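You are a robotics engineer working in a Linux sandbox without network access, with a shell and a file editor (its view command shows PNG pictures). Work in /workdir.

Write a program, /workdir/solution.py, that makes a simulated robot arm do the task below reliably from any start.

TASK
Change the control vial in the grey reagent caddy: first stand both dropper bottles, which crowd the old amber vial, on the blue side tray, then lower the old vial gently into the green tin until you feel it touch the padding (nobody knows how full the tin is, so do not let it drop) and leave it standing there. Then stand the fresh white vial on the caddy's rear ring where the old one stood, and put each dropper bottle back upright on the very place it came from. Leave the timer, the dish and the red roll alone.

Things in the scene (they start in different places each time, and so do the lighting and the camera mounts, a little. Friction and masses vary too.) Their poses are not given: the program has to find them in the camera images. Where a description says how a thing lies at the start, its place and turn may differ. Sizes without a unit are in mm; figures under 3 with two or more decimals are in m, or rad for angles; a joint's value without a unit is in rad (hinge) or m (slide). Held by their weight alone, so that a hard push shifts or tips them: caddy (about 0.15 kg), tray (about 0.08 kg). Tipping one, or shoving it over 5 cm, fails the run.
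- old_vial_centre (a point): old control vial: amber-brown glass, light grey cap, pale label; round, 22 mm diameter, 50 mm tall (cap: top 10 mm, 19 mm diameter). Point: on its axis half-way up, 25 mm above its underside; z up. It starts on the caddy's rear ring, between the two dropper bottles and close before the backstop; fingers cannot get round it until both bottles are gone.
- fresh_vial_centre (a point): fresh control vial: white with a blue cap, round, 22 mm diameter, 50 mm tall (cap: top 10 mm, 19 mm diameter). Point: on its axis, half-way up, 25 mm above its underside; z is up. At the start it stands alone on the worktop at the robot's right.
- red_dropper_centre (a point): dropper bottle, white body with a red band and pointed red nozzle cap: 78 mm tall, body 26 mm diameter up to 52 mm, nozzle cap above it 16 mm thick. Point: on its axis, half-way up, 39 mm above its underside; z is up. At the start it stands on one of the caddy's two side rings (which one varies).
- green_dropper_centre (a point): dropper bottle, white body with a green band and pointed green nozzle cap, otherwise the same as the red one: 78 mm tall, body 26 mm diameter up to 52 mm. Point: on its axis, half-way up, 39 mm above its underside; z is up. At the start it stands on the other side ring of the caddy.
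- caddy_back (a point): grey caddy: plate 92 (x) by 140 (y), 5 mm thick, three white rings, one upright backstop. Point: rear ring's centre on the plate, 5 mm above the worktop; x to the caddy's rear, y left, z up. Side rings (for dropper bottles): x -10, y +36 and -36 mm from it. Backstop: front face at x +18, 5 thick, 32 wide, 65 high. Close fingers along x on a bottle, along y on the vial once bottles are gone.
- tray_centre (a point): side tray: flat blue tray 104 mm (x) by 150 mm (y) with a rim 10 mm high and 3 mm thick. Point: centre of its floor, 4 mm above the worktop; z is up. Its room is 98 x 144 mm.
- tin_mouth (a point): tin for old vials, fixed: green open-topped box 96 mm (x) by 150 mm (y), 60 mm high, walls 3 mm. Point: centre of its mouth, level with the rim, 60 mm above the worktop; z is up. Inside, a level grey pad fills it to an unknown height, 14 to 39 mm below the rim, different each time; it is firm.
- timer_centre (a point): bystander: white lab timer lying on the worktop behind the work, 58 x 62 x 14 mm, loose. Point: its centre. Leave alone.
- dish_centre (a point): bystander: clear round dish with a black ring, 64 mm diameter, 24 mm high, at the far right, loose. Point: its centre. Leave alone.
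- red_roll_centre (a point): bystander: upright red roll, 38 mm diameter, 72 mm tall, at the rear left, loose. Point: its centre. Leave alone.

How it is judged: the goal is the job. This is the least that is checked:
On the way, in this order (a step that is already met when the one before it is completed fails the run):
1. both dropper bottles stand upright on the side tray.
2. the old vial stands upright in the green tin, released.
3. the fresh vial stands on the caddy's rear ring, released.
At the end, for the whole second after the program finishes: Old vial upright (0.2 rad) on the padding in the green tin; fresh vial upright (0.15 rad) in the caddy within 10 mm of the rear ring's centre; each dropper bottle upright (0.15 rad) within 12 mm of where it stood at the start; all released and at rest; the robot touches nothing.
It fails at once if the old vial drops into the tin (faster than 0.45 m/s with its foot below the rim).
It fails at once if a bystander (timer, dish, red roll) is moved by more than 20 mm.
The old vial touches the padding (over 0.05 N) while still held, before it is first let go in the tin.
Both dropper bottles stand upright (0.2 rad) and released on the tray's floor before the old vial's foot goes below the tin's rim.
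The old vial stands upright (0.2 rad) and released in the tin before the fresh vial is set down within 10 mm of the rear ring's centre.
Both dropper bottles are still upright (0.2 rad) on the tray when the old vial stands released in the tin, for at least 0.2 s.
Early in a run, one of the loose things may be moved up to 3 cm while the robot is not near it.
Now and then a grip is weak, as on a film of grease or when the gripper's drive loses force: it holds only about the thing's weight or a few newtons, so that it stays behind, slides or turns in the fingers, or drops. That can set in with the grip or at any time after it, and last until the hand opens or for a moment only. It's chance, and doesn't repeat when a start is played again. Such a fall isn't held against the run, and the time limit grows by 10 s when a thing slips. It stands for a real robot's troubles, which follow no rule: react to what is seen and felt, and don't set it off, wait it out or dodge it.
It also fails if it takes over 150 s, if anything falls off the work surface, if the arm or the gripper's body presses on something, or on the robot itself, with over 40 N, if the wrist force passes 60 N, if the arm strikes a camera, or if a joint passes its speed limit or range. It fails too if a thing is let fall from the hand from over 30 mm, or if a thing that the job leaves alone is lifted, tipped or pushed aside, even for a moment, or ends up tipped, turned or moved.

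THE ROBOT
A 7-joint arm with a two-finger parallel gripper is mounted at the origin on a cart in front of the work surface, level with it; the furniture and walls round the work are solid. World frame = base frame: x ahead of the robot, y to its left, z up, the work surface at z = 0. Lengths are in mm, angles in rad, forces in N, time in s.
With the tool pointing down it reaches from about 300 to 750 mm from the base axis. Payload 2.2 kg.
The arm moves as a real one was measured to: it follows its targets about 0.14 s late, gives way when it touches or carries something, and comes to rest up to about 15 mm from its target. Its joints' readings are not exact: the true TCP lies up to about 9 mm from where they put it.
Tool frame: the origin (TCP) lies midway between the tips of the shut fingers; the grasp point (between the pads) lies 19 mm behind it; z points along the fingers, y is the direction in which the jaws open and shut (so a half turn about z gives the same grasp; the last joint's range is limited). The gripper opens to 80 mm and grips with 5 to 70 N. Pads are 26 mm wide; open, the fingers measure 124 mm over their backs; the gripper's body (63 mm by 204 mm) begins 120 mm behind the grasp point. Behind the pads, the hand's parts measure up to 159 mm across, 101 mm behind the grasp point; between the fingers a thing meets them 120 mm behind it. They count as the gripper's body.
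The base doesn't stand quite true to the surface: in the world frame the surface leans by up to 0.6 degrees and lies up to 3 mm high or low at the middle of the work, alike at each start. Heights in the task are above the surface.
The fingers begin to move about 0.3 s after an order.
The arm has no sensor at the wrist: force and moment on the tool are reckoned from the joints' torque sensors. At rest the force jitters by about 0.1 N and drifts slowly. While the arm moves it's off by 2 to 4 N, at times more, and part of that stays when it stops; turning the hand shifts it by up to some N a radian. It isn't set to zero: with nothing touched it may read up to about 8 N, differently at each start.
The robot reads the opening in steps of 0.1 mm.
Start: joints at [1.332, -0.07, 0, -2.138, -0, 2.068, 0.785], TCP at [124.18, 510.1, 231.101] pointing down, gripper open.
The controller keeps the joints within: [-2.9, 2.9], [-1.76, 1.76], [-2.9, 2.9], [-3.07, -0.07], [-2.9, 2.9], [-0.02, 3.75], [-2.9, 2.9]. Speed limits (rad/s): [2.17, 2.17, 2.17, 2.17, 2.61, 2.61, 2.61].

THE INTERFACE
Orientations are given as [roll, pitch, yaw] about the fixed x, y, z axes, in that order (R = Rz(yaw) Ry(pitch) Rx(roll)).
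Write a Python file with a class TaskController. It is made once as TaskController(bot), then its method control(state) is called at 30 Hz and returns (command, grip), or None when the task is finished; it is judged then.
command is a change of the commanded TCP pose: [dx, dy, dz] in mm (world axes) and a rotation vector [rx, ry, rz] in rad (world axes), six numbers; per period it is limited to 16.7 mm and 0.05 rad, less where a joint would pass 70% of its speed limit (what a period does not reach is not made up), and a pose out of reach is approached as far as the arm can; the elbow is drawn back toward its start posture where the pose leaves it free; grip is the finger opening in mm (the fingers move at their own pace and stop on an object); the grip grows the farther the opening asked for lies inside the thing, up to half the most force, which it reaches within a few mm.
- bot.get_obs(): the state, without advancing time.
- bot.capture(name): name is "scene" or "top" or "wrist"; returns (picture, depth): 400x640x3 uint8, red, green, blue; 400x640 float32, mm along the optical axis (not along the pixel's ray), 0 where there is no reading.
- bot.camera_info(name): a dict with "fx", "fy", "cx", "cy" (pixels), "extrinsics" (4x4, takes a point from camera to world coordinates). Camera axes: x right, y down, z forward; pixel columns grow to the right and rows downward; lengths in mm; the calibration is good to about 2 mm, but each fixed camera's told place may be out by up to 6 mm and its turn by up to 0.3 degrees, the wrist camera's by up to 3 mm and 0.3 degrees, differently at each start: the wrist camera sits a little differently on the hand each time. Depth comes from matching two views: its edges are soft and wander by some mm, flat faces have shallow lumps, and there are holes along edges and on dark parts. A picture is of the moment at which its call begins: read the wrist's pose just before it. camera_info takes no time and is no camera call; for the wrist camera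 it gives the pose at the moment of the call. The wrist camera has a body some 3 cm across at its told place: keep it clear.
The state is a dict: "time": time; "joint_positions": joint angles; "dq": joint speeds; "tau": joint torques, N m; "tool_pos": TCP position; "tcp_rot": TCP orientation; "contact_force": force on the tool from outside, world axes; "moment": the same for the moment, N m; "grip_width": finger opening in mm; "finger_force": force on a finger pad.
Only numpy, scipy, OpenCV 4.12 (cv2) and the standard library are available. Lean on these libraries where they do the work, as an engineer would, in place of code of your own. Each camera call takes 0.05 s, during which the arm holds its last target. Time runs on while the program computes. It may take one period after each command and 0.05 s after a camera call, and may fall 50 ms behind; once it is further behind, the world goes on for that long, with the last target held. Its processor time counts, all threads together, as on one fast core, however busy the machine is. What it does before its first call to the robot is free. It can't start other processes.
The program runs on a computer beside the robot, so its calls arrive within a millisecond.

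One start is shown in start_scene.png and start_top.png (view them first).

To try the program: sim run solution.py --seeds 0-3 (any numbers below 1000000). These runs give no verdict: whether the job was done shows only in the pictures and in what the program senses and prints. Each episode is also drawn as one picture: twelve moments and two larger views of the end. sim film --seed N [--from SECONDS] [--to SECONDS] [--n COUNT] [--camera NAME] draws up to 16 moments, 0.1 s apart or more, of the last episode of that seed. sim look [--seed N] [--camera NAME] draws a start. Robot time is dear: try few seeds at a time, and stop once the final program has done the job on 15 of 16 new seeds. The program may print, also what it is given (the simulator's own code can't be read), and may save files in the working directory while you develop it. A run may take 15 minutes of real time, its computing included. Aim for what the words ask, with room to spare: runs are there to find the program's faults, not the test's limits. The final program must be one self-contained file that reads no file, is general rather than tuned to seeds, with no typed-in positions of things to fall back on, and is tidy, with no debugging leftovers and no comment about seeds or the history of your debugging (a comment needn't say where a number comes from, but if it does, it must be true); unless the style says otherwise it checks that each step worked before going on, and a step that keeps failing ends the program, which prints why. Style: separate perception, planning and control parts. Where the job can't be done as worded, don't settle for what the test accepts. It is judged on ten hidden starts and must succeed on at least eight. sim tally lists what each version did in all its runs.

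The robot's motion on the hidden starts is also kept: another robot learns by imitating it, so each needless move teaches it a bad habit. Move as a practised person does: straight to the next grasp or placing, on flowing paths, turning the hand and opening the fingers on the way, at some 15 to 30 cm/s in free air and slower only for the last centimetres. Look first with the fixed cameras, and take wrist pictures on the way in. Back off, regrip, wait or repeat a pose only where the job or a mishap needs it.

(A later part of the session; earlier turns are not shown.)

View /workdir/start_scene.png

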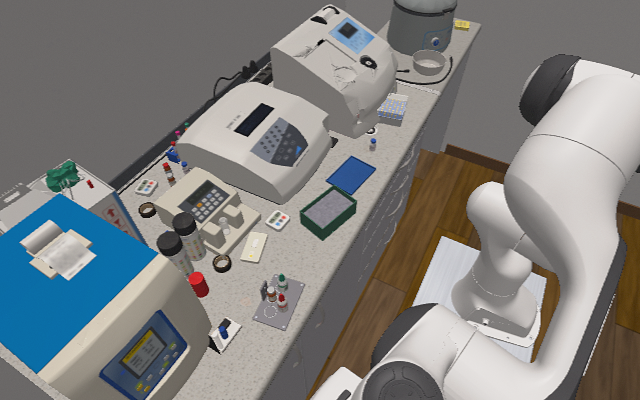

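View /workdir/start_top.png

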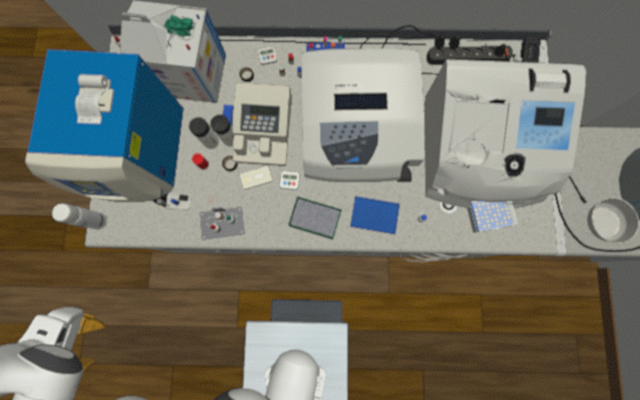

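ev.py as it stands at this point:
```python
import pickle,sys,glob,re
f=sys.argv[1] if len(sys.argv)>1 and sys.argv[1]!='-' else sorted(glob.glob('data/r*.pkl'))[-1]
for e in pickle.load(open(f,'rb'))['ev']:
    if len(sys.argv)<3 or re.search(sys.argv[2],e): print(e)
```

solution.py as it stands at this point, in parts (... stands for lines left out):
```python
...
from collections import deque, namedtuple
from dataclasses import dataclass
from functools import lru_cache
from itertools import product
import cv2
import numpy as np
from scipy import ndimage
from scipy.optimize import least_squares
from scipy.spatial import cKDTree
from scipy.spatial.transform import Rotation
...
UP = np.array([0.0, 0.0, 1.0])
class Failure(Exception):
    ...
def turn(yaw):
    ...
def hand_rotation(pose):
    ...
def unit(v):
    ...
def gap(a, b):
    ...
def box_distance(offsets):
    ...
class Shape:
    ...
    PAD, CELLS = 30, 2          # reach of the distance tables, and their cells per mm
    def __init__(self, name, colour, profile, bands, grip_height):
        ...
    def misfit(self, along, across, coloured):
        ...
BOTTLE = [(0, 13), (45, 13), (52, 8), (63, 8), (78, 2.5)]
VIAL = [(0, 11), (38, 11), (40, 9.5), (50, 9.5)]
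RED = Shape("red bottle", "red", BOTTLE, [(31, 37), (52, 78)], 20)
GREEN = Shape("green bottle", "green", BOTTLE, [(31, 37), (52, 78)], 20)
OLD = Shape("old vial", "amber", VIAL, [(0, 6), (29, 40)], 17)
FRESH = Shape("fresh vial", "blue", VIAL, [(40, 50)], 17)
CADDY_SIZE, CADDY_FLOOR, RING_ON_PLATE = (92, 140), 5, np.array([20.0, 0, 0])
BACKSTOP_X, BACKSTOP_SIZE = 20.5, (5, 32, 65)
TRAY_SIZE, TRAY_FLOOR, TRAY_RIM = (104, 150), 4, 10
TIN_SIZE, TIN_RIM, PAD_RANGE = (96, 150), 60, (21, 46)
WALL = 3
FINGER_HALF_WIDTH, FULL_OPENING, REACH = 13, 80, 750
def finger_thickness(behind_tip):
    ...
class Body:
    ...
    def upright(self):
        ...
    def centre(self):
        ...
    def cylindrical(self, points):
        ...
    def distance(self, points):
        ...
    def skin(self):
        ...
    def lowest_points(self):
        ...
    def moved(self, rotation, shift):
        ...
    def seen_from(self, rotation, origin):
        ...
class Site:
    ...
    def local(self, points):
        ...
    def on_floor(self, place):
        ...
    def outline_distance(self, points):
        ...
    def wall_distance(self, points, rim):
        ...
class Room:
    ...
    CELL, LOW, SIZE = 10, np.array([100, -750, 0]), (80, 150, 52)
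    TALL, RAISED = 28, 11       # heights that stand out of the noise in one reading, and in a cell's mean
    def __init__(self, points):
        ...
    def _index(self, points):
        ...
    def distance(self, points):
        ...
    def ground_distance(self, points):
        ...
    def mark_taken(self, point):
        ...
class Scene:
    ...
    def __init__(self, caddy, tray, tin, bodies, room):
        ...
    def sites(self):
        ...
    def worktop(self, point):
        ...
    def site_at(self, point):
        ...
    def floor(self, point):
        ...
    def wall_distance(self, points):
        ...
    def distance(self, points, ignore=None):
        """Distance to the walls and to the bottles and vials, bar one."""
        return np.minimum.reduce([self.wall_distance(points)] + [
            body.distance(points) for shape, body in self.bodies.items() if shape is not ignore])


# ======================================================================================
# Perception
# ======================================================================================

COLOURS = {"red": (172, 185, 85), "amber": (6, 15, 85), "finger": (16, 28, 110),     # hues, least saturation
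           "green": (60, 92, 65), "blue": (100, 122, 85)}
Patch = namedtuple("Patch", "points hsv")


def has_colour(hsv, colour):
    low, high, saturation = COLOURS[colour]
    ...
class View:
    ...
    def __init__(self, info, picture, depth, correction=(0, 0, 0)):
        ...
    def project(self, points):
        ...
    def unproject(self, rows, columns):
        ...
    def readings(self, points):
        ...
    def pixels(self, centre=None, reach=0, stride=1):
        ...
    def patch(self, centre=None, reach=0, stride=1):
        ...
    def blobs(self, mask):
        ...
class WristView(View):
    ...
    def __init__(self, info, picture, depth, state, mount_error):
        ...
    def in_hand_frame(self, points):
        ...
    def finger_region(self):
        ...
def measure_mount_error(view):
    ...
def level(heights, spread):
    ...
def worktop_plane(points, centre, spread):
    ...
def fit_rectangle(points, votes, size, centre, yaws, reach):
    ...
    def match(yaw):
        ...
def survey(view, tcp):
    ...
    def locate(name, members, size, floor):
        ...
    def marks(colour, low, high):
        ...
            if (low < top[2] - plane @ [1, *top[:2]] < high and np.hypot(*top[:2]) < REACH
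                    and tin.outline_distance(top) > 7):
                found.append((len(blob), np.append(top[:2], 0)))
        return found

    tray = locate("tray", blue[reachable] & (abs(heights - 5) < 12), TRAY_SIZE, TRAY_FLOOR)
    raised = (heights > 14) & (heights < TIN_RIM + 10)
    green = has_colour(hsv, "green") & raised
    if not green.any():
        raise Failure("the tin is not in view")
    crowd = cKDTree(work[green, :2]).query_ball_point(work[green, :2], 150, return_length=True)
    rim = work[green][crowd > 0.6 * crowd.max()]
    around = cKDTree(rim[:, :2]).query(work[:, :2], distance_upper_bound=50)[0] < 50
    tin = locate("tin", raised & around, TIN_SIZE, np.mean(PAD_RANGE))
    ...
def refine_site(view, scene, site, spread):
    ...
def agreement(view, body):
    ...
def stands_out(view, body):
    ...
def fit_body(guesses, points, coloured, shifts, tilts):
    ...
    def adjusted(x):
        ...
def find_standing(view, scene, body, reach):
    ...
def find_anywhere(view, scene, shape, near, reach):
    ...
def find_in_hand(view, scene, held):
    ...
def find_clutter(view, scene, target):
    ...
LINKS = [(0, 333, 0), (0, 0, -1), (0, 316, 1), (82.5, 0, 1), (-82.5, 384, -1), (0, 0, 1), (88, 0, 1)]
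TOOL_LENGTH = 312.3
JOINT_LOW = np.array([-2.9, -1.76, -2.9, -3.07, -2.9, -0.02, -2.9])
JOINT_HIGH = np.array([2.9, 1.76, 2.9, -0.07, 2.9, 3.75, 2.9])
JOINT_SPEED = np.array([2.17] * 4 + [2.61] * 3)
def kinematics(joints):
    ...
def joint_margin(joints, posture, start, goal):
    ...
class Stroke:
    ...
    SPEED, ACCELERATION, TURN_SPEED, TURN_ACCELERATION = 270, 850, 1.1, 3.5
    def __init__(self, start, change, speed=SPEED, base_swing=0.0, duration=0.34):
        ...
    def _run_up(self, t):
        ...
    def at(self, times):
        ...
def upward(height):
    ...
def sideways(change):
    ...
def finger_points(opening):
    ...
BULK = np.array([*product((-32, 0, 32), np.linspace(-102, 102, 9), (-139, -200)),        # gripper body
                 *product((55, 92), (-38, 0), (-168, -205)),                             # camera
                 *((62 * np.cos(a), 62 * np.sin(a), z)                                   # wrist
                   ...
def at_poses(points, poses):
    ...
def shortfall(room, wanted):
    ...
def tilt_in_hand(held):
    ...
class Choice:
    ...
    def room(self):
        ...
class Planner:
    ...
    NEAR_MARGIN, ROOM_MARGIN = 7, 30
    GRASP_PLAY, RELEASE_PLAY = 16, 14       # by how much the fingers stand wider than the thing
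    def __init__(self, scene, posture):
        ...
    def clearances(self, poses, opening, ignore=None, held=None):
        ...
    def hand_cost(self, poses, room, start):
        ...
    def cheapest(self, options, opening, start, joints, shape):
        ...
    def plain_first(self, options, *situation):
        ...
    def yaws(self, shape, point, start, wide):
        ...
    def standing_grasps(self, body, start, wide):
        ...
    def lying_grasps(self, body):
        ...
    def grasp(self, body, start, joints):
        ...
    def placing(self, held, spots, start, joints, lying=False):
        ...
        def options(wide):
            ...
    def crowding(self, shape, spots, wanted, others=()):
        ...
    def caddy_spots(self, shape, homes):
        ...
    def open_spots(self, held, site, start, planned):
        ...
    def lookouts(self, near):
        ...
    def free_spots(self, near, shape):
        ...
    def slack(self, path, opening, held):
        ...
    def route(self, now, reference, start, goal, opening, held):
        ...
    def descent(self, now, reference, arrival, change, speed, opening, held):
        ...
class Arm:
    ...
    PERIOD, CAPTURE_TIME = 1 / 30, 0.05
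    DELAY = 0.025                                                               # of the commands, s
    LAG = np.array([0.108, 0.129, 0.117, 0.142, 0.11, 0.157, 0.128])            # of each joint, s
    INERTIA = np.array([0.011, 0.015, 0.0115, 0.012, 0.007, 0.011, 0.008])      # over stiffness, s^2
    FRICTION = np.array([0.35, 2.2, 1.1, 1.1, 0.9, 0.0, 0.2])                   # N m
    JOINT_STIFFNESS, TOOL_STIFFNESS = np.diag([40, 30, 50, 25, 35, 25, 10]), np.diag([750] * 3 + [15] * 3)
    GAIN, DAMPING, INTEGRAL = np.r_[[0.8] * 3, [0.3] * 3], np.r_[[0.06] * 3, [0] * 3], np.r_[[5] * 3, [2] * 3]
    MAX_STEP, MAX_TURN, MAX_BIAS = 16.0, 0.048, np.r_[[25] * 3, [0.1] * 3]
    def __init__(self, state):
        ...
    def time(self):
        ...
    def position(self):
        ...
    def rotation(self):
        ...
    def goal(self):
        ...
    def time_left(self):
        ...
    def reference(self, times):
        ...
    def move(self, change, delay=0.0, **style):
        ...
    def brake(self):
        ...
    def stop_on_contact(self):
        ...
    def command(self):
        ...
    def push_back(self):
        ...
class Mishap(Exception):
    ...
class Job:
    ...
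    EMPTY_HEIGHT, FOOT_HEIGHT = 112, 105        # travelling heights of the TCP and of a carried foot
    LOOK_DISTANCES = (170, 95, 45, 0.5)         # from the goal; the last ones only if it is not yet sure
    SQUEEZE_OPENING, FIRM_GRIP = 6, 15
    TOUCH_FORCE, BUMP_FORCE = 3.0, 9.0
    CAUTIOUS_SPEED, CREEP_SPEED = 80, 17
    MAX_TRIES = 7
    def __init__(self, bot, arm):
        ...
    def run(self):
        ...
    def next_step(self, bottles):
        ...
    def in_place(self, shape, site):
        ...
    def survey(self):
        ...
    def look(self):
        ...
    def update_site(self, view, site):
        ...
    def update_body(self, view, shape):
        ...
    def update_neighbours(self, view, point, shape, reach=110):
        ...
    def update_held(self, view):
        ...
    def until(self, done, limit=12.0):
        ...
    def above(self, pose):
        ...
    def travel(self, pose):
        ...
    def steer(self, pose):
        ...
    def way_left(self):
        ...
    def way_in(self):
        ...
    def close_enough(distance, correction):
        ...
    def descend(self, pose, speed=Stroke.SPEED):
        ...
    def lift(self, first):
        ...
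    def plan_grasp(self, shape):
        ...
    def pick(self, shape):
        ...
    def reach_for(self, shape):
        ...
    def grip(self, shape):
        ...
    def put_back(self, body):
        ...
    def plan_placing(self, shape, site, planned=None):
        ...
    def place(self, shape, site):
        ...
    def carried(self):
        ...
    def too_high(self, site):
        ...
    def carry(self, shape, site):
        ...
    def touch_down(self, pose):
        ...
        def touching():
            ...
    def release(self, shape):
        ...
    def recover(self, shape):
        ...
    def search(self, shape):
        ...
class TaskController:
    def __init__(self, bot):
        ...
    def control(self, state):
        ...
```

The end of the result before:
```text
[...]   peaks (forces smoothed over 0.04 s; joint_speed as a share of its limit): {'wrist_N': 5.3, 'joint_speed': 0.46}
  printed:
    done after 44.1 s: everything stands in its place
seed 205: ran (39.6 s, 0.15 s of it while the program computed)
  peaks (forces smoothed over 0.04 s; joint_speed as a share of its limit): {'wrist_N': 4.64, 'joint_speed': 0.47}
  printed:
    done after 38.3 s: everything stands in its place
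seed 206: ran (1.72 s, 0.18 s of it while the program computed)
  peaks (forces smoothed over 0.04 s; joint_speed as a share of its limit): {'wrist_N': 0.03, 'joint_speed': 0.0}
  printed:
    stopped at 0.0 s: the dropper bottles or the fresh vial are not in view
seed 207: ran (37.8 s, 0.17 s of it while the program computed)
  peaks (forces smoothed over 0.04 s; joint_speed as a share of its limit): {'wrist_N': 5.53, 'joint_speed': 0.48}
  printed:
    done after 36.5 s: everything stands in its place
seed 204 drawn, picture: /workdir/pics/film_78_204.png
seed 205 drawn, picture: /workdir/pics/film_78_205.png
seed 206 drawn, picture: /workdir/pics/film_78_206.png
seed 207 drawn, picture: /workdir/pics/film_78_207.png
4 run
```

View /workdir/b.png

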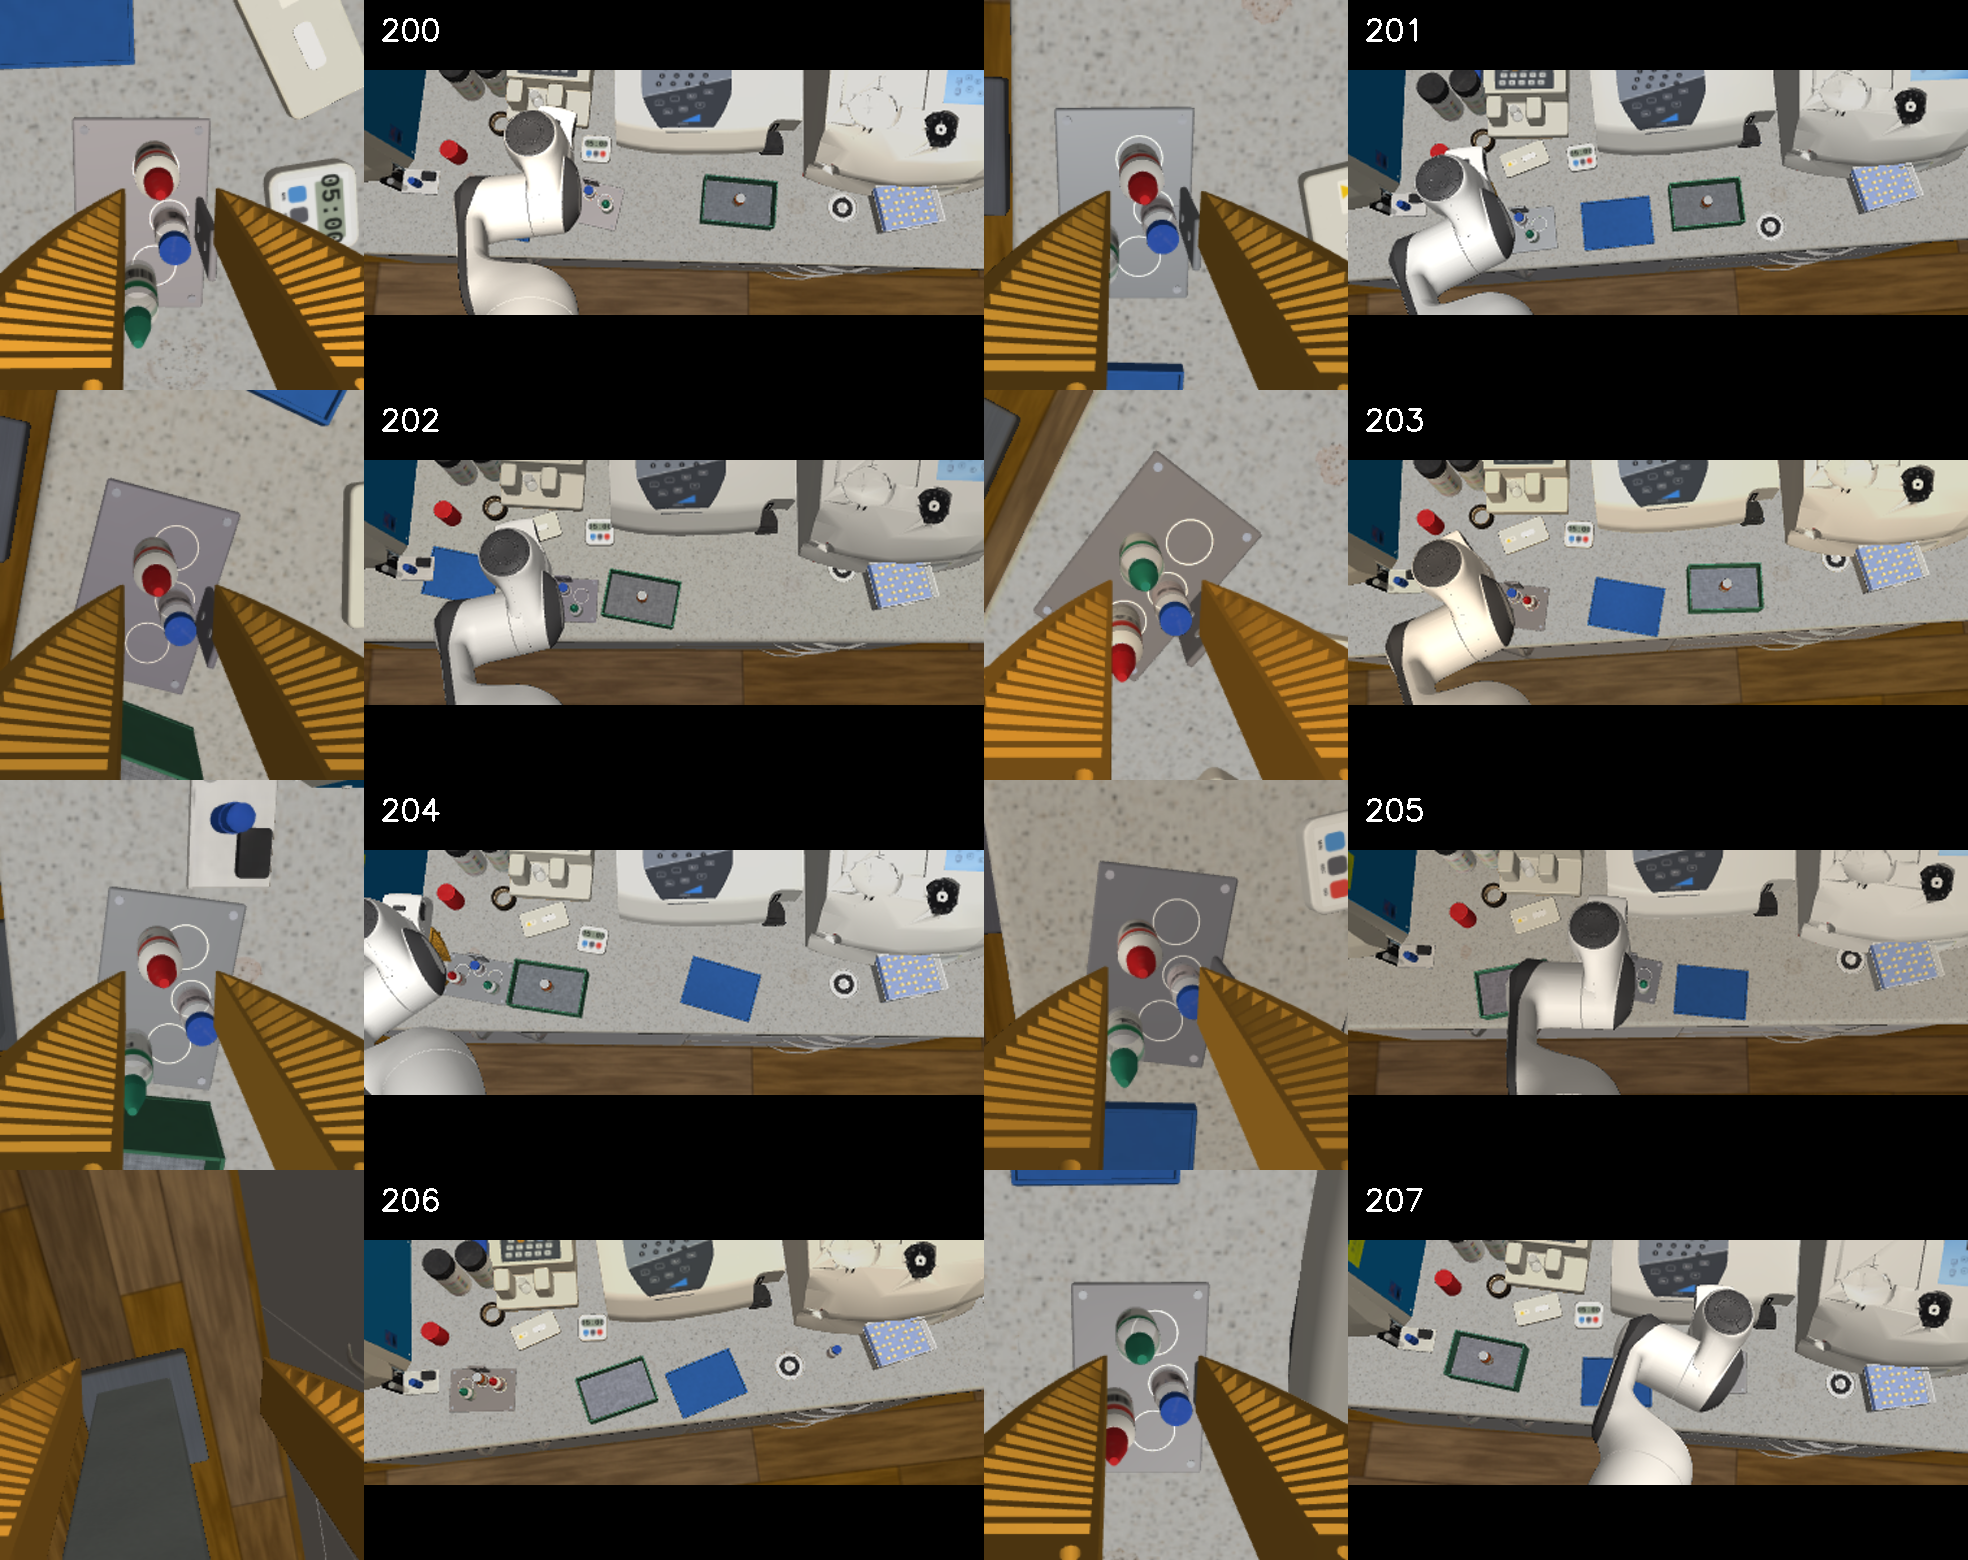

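```bash
cd /workdir && mkdir -p sv && cat > cap2.py <<'E'
import pickle,time
class TaskController:
    def __init__(s,bot): s.b=bot
    def control(s,st):
        d=[(n,s.b.camera_info(n),*s.b.capture(n)) for n in ('top','top','scene')]
        fn='/workdir/sv/%d.pkl'%(time.time_ns()//10**4%10**10);pickle.dump((st,d),open(fn,'wb'));print(fn)
E
sim run cap2.py --seeds 206 | grep pkl; cat > t8.py <<'E'
import pickle,glob,sys,numpy as np,solution as S,cv2
np.set_printoptions(precision=0,suppress=True)
st,d=pickle.load(open(sys.argv[1],'rb'))
for n,info,img,dep in d:
    v=S.View(info,img,dep)
    for c in ('red','green','blue'):
        for b in v.blobs(S.has_colour(v.hsv,c)):
            top=b[b[:,2]>=np.median(b[:,2])].mean(0)
            if 380<top[0]<620 and -600<top[1]<380 and -20<top[2]<130: print(n,c,len(b),top,np.ptp(b[:,:2],axis=0))
    try: S.survey(v,np.array(st['tool_pos']));print('ok')
    except S.Failure as e: print(e)
cv2.imwrite('b.png',cv2.resize(d[0][2][140:250,130:530,::-1],None,fx=4,fy=4,interpolation=0))
E
python3 t8.py sv/*.pkl
```

```text
    /workdir/sv/3462682582.pkl
top red 4 [591.  12.   7.] [5. 4.]
top red 14 [502. 235.  62.] [13. 13.]
top green 11 [486. 298.  60.] [11. 12.]
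top blue 18 [ 489. -481.   34.] [14. 22.]
top blue 1323 [ 456. -210.   -6.] [135. 166.]
the dropper bottles or the fresh vial are not in view
top red 4 [588.  12.  11.] [5. 4.]
top red 14 [503. 235.  60.] [11. 16.]
top green 11 [486. 297.  64.] [11. 14.]
top blue 4 [593.  42.  12.] [5. 4.]
top blue 18 [ 489. -484.   34.] [13. 18.]
top blue 1326 [ 455. -211.   -6.] [134. 167.]
the dropper bottles or the fresh vial are not in view
scene red 7 [588.  10.  15.] [7. 8.]
scene red 36 [496. 239.  72.] [26. 23.]
scene red 296 [614. 358.  72.] [48. 52.]
scene red 10 [494. 247.  38.] [20. 15.]
scene green 5 [506. -85.  49.] [14. 12.]
scene green 7 [490. -87.  49.] [12. 14.]
scene green 3 [475. -97.  42.] [ 1. 12.]
scene green 3 [ 461. -100.   44.] [5. 3.]
scene green 3 [ 438. -100.   49.] [4. 6.]
scene green 16 [425. -86.  47.] [15. 41.]
scene green 8 [441. -91.  42.] [11.  6.]
scene green 5 [413. -34.  44.] [ 3. 10.]
scene green 8 [406.  -5.  47.] [ 4. 19.]
scene green 4 [489.  51.  47.] [6. 9.]
scene green 6 [476.  60.  50.] [11.  9.]
scene green 6 [448.  59.  57.] [13.  6.]
scene green 8 [395.  39.  53.] [ 6. 27.]
scene green 10 [415.  50.  54.] [21.  9.]
scene green 4 [471.  67.   8.] [9. 2.]
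scene green 3 [446.  62.   7.] [7. 0.]
scene green 4 [435.  62.  10.] [8. 3.]
scene green 13 [405.  54.  10.] [28.  8.]
scene green 36 [481. 300.  71.] [26. 23.]
scene blue 16 [ 485. -484.   39.] [18. 65.]
scene blue 1088 [ 452. -203.    6.] [136. 186.]
scene blue 8 [589.  44.  17.] [9. 9.]
the dropper bottles or the fresh vial are not in view
```

```bash
cd /workdir && sim run cap2.py --seeds 300-339 | grep -c pkl; python3 - <<'E'
import pickle,glob,numpy as np,solution as S,cv2
np.set_printoptions(precision=0,suppress=True)
st,d=pickle.load(open(sorted(glob.glob('sv/*.pkl'))[0],'rb'))
n,info,img,dep=d[0];v=S.View(info,img,dep);P,h=v.patch()
k=(P[:,0]>380)&(P[:,0]<540)&(P[:,1]>-120)&(P[:,1]<90)&(P[:,2]>14)
g=k&(h[:,0]>45)&(h[:,0]<100)&(h[:,1]>30)
print(k.sum(),g.sum(),np.percentile(h[g],[5,25,50,75,95],axis=0))
E
```

View /workdir/b.png

```text
40
1433 211 [[ 66.  32.  79.]
 [ 70.  36.  85.]
 [ 73.  42.  93.]
 [ 78.  46. 100.]
 [ 84.  56. 115.]]
```

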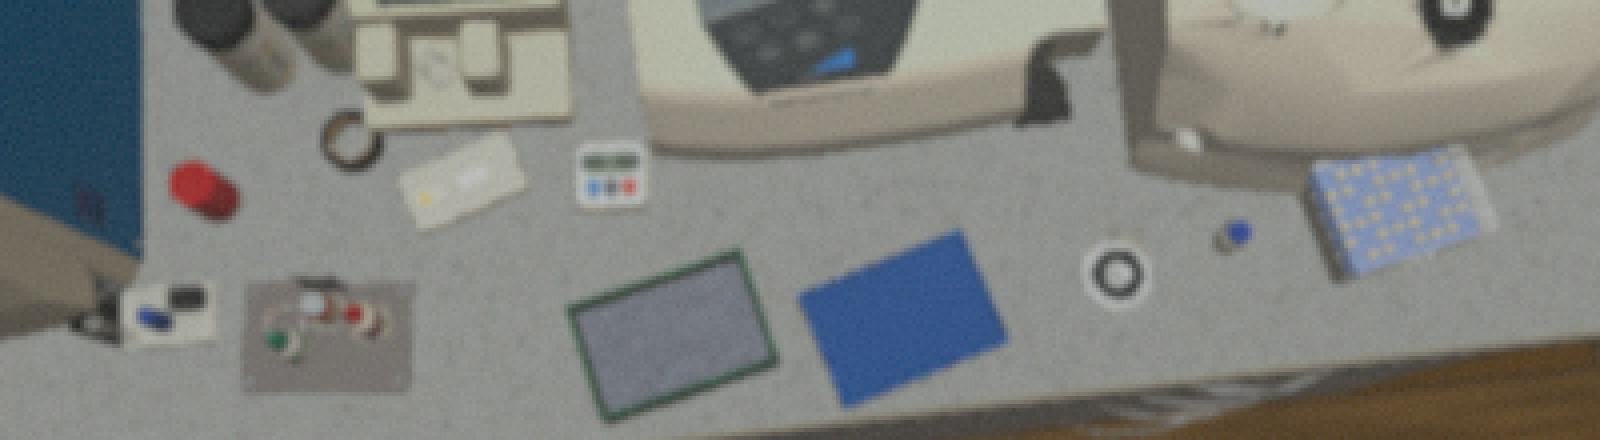

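```bash
cd /workdir && python3 - <<'E'
exec(open('ed.py').read())
rep('''"green": (60, 92, 65), "blue": (100, 122, 85)}''','''"green": (60, 92, 65), "blue": (100, 122, 85),
           "rim": (58, 95, 32)}         # from afar the tin's thin green rim blurs into its surroundings''')
rep('green = has_colour(hsv, "green") & raised','green = has_colour(hsv, "rim") & raised')
save()
E
cat > t9.py <<'E'
import pickle,glob,sys,numpy as np,solution as S,cv2
np.set_printoptions(precision=0,suppress=True,linewidth=200)
def allv():
    for f in sorted(glob.glob('sv/*.pkl')):
        st,d=pickle.load(open(f,'rb'));yield f[-9:-4],st,d
    seen=set()
    for f in sorted(glob.glob('data/r*.pkl')):
        try: p=pickle.load(open(f+'.0','rb'))[1]
        except Exception: continue
        k=tuple(p[2]['extrinsics'][:3,3].round(1))
        if k not in seen: seen.add(k);yield f[-9:-4],p[1],[('top',p[2],p[3],p[4].astype('f4')/16)]
if __name__=='__main__':
  ims=[]
  for name,st,d in allv():
    v=S.View(*d[0][1:]);tcp=np.array(st['tool_pos'])
    try: sc=S.survey(v,tcp)
    except S.Failure as e: print(name,e);continue
    P,h=v.patch();k=(np.hypot(*P[:,:2].T)<750)&(P[:,0]>370)&(P[:,2]>10)&(P[:,2]<70);g=k&S.has_colour(h,'rim');o=sc.tin.outline_distance(P)<12
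    out=[]
    for sh in (S.RED,S.GREEN,S.FRESH):
        m=(np.hypot(*(P-sc.bodies[sh].foot)[:,:2].T)<16)&(P[:,2]>15)&S.has_colour(h,sh.colour);out.append(int(m.sum()))
    alt=[]
    for x in d[1:]:
        try:
            s2=S.survey(S.View(*x[1:]),tcp);alt.append(np.array([S.gap(a.origin,b.origin) for a,b in zip(sc.sites,s2.sites)]+[S.gap(sc.bodies[q].foot,s2.bodies[q].foot) for q in sc.bodies]))
        except S.Failure as e: alt.append(str(e)[:22])
    print(name,'rim',(g&o).sum(),'else',(g&~o).sum(),'caps',out,'fresh',sc.bodies[S.FRESH].foot[:2],*alt)
    im=cv2.resize(d[0][2][...,::-1],None,fx=2,fy=2)
    for s in sc.sites[1:]: cv2.polylines(im,[(v.project(np.array([s.on_floor(np.array(s.size)/2*c) for c in((1,1),(1,-1),(-1,-1),(-1,1))]))[0]*2+.5).astype('i4')],True,(0,255,255),1)
    for b,c in zip(sc.bodies.values(),((0,0,255),(0,255,0),(0,165,255),(255,0,255))): cv2.circle(im,(v.project(b.foot+S.UP*50)[0]*2+.5).astype(int),10,c,1)
    y=int(v.project(np.array([490,-100,0]))[0][1]*2);im=im[y-65:y+65,320:980].copy();cv2.putText(im,name,(0,12),0,.45,(255,255,255));ims.append(im)
  ims=ims[:42]
  while len(ims)%3: ims.append(ims[0]*0)
  cv2.imwrite('b.png',np.vstack([np.hstack(ims[i:i+3]) for i in range(0,len(ims),3)]))
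E
python3 t9.py
```

View /workdir/b.png

```text
82582 rim 208 else 18 caps [14, 11, 17] fresh [ 489. -481.] [0. 0. 2. 1. 1. 3. 3.] the dropper bottles or
01763 rim 416 else 13 caps [12, 9, 19] fresh [ 429. -395.] [1. 0. 1. 1. 3. 2. 3.] [  6.  10.  10.   7.   9.  19. 183.]
09170 rim 349 else 15 caps [11, 11, 21] fresh [ 461. -435.] [1. 0. 2. 1. 2. 2. 2.] [ 10.   9.   8.   9.  11.   7. 140.]
15775 rim 382 else 22 caps [16, 13, 20] fresh [ 453. -417.] [2. 0. 1. 3. 1. 1. 1.] [14.  8.  6.  9. 20.  9.  7.]
32535 rim 360 else 11 caps [12, 7, 19] fresh [ 421. -428.] [1. 0. 3. 0. 2. 1. 3.] [3. 4. 2. 4. 3. 4. 5.]
53663 rim 305 else 16 caps [13, 11, 17] fresh [ 508. -293.] [1. 0. 1. 1. 1. 0. 3.] [4. 5. 5. 3. 6. 1. 5.]
93746 rim 293 else 12 caps [12, 6, 18] fresh [ 476. -431.] [2. 0. 2. 3. 3. 1. 1.] [  4.   8.   3.   4.   5.   8. 136.]
08075 rim 193 else 13 caps [12, 7, 20] fresh [ 444. -472.] [1. 0. 2. 1. 2. 1. 3.] [13. 15. 10.  7. 20. 21. 17.]
11540 rim 354 else 19 caps [13, 9, 18] fresh [ 439. -332.] [2. 0. 1. 3. 2. 1. 2.] [ 8.  6.  6. 10.  6.  9.  5.]
94965 rim 309 else 17 caps [12, 11, 23] fresh [ 402. -498.] [1. 1. 3. 2. 0. 1. 1.] [12.  3.  7.  6. 17.  4.  9.]
26926 rim 311 else 16 caps [16, 11, 24] fresh [ 431. -462.] [1. 0. 1. 1. 2. 1. 2.] [ 4. 10.  5.  6.  8. 17.  4.]
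44367 rim 363 else 15 caps [14, 9, 18] fresh [ 426. -450.] [1. 0. 1. 3. 1. 2. 0.] [11.  8. 10. 11. 11. 12. 10.]
31275 rim 221 else 13 caps [12, 10, 18] fresh [ 502. -466.] [2. 0. 1. 2. 1. 1. 4.] [5. 6. 6. 4. 5. 6. 9.]
72463 rim 354 else 18 caps [12, 9, 21] fresh [ 527. -323.] [2. 0. 2. 3. 2. 3. 1.] [ 10.  17.  14.   9.  11.  14. 260.]
01147 rim 344 else 18 caps [13, 13, 19] fresh [ 489. -443.] [1. 0. 1. 2. 3. 1. 1.] [8. 4. 6. 9. 8. 6. 6.]
11757 rim 225 else 13 caps [12, 9, 18] fresh [ 411. -481.] [2. 0. 2. 2. 2. 2. 1.] [  2.   4.   6.   5.   1.   6. 110.]
87230 rim 461 else 15 caps [13, 7, 18] fresh [ 488. -464.] [1. 1. 0. 1. 3. 0. 2.] [ 12.   4.   2.  10.  14.   5. 109.]
60099 rim 306 else 17 caps [17, 14, 20] fresh [ 476. -419.] [2. 0. 2. 2. 3. 1. 1.] [  4.   5.   4.   4.   5.   3. 149.]
48580 rim 280 else 12 caps [10, 5, 17] fresh [ 538. -317.] [1. 0. 2. 1. 2. 1. 1.] [2. 5. 2. 1. 3. 5. 6.]
49313 rim 360 else 14 caps [8, 6, 16] fresh [ 543. -339.] [0. 0. 1. 0. 1. 0. 3.] [2. 2. 3. 5. 3. 3. 3.]
15673 rim 313 else 18 caps [13, 10, 17] fresh [ 522. -378.] [1. 0. 2. 1. 3. 1. 1.] [3. 8. 5. 4. 2. 6. 7.]
05965 rim 476 else 14 caps [14, 8, 20] fresh [ 455. -254.] [1. 0. 1. 1. 0. 1. 2.] [ 7.  1.  2.  3. 14.  4.  3.]
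67855 rim 360 else 11 caps [14, 8, 21] fresh [ 504. -466.] [2. 0. 0. 2. 2. 1. 1.] [ 3.  6.  3.  3.  4.  1. 10.]
71651 rim 343 else 8 caps [12, 7, 25] fresh [ 426. -488.] [1. 0. 0. 1. 3. 3. 2.] [7. 2. 4. 7. 7. 4. 4.]
01639 rim 369 else 17 caps [9, 10, 21] fresh [ 423. -506.] [1. 0. 2. 1. 3. 3. 2.] [12.  5. 10. 11. 13.  6.  3.]
76521 rim 346 else 13 caps [12, 6, 24] fresh [ 415. -398.] [2. 0. 1. 1. 3. 3. 0.] [ 7.  6. 10.  7.  7.  7.  6.]
12051 rim 290 else 6 caps [16, 13, 21] fresh [ 438. -310.] [1. 0. 1. 1. 1. 2. 4.] [  1.   6.   4.   2.   1.   3. 260.]
32571 rim 257 else 18 caps [13, 9, 18] fresh [ 421. -476.] [1. 0. 1. 3. 0. 0. 1.] the dropper bottles or
30996 rim 259 else 15 caps [9, 9, 18] fresh [ 426. -367.] [2. 0. 1. 2. 3. 1. 1.] [  8.   9.  10.   9.   6.   7. 199.]
07576 rim 367 else 16 caps [13, 10, 21] fresh [ 416. -400.] [1. 0. 2. 1. 1. 1. 1.] [4. 4. 1. 9. 1. 3. 1.]
63884 rim 397 else 15 caps [13, 8, 21] fresh [ 454. -396.] [3. 0. 1. 4. 1. 0. 2.] [15. 13. 12. 13. 17. 18.  9.]
20419 rim 404 else 15 caps [12, 9, 23] fresh [ 527. -365.] [1. 0. 0. 1. 3. 0. 0.] [12.  4.  8. 16.  8.  5.  3.]
67725 rim 392 else 18 caps [10, 10, 18] fresh [ 553. -345.] [2. 0. 1. 2. 3. 0. 2.] [ 8.  9.  8. 10.  6.  9. 11.]
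34621 rim 383 else 10 caps [9, 7, 18] fresh [ 424. -436.] [1. 0. 0. 1. 2. 0. 2.] [14.  9.  8. 20.  8.  7.  9.]
22429 rim 54 else 16 caps [9, 5, 12] fresh [ 525. -259.] [1. 1. 4. 0. 2. 1. 2.] [5. 6. 6. 3. 6. 5. 9.]
47327 rim 297 else 10 caps [13, 10, 19] fresh [ 435. -402.] [2. 0. 1. 3. 1. 0. 1.] [ 15.  12.  11.  15.  14.   9. 158.]
01525 rim 280 else 19 caps [11, 10, 20] fresh [ 494. -510.] [1. 0. 3. 2. 4. 1. 0.] [6. 1. 4. 7. 6. 5. 2.]
56080 rim 378 else 10 caps [12, 10, 22] fresh [ 398. -260.] [0. 0. 0. 1. 1. 2. 2.] [ 8.  6.  5.  7. 10. 15.  4.]
58784 rim 259 else 16 caps [11, 9, 18] fresh [ 480. -494.] [0. 0. 1. 1. 1. 1. 1.] [ 8.  6.  7.  6. 10.  7.  9.]
61332 rim 342 else 13 caps [9, 7, 21] fresh [ 434. -265.] [1. 0. 1. 1. 2. 0. 0.] [13.  5.  6.  9. 17.  4. 10.]
17429 rim 300 else 13 caps [13, 7, 20] fresh [ 411. -328.] [1. 0. 2. 2. 0. 1. 1.] [ 9. 11. 11. 10.  7.  8.  8.]
97737 rim 307 else 18 caps [13, 13, 17] fresh [ 461. -425.]
98040 rim 406 else 20 caps [11, 8, 21] fresh [ 462. -344.]
00141 rim 279 else 15 caps [13, 10, 23] fresh [ 428. -462.]
00291 rim 309 else 16 caps [12, 8, 18] fresh [ 536. -250.]
14219 rim 337 else 6 caps [13, 9, 21] fresh [ 454. -435.]
60015 rim 440 else 21 caps [11, 11, 20] fresh [ 414. -334.]
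62815 rim 320 else 9 caps [8, 7, 17] fresh [ 519. -367.]
91180 rim 319 else 5 caps [12, 8, 20] fresh [ 434. -406.]
91988 rim 272 else 15 caps [11, 8, 20] fresh [ 413. -452.]
03901 rim 290 else 22 caps [10, 11, 20] fresh [ 498. -489.]
10779 rim 431 else 12 caps [11, 7, 23] fresh [ 447. -398.]
55376 rim 324 else 16 caps [9, 9, 20] fresh [ 397. -408.]
64001 rim 316 else 15 caps [10, 10, 21] fresh [ 566. -339.]
69637 rim 280 else 16 caps [15, 12, 19] fresh [ 503. -383.]
81892 rim 393 else 13 caps [10, 5, 22] fresh [ 419. -373.]
27987 rim 321 else 13 caps [9, 7, 21] fresh [ 411. -440.]
32019 rim 380 else 8 caps [11, 8, 22] fresh [ 446. -356.]
78588 rim 232 else 17 caps [14, 10, 18] fresh [ 529. -277.]
73511 rim 355 else 10 caps [14, 7, 16] fresh [ 446. -439.]
27681 rim 273 else 6 caps [16, 12, 16] fresh [ 403. -303.]
36339 rim 243 else 6 caps [12, 6, 19] fresh [ 477. -383.]
53334 rim 370 else 8 caps [13, 10, 22] fresh [ 413. -452.]
23467 rim 314 else 15 caps [11, 8, 18] fresh [ 521. -302.]
23655 rim 292 else 13 caps [13, 9, 18] fresh [ 504. -455.]
36168 rim 350 else 13 caps [13, 5, 15] fresh [ 428. -391.]
22991 rim 384 else 22 caps [9, 10, 20] fresh [ 513. -307.]
26306 rim 387 else 16 caps [8, 12, 22] fresh [ 431. -438.]
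33632 rim 306 else 15 caps [10, 8, 16] fresh [ 398. -402.]
```

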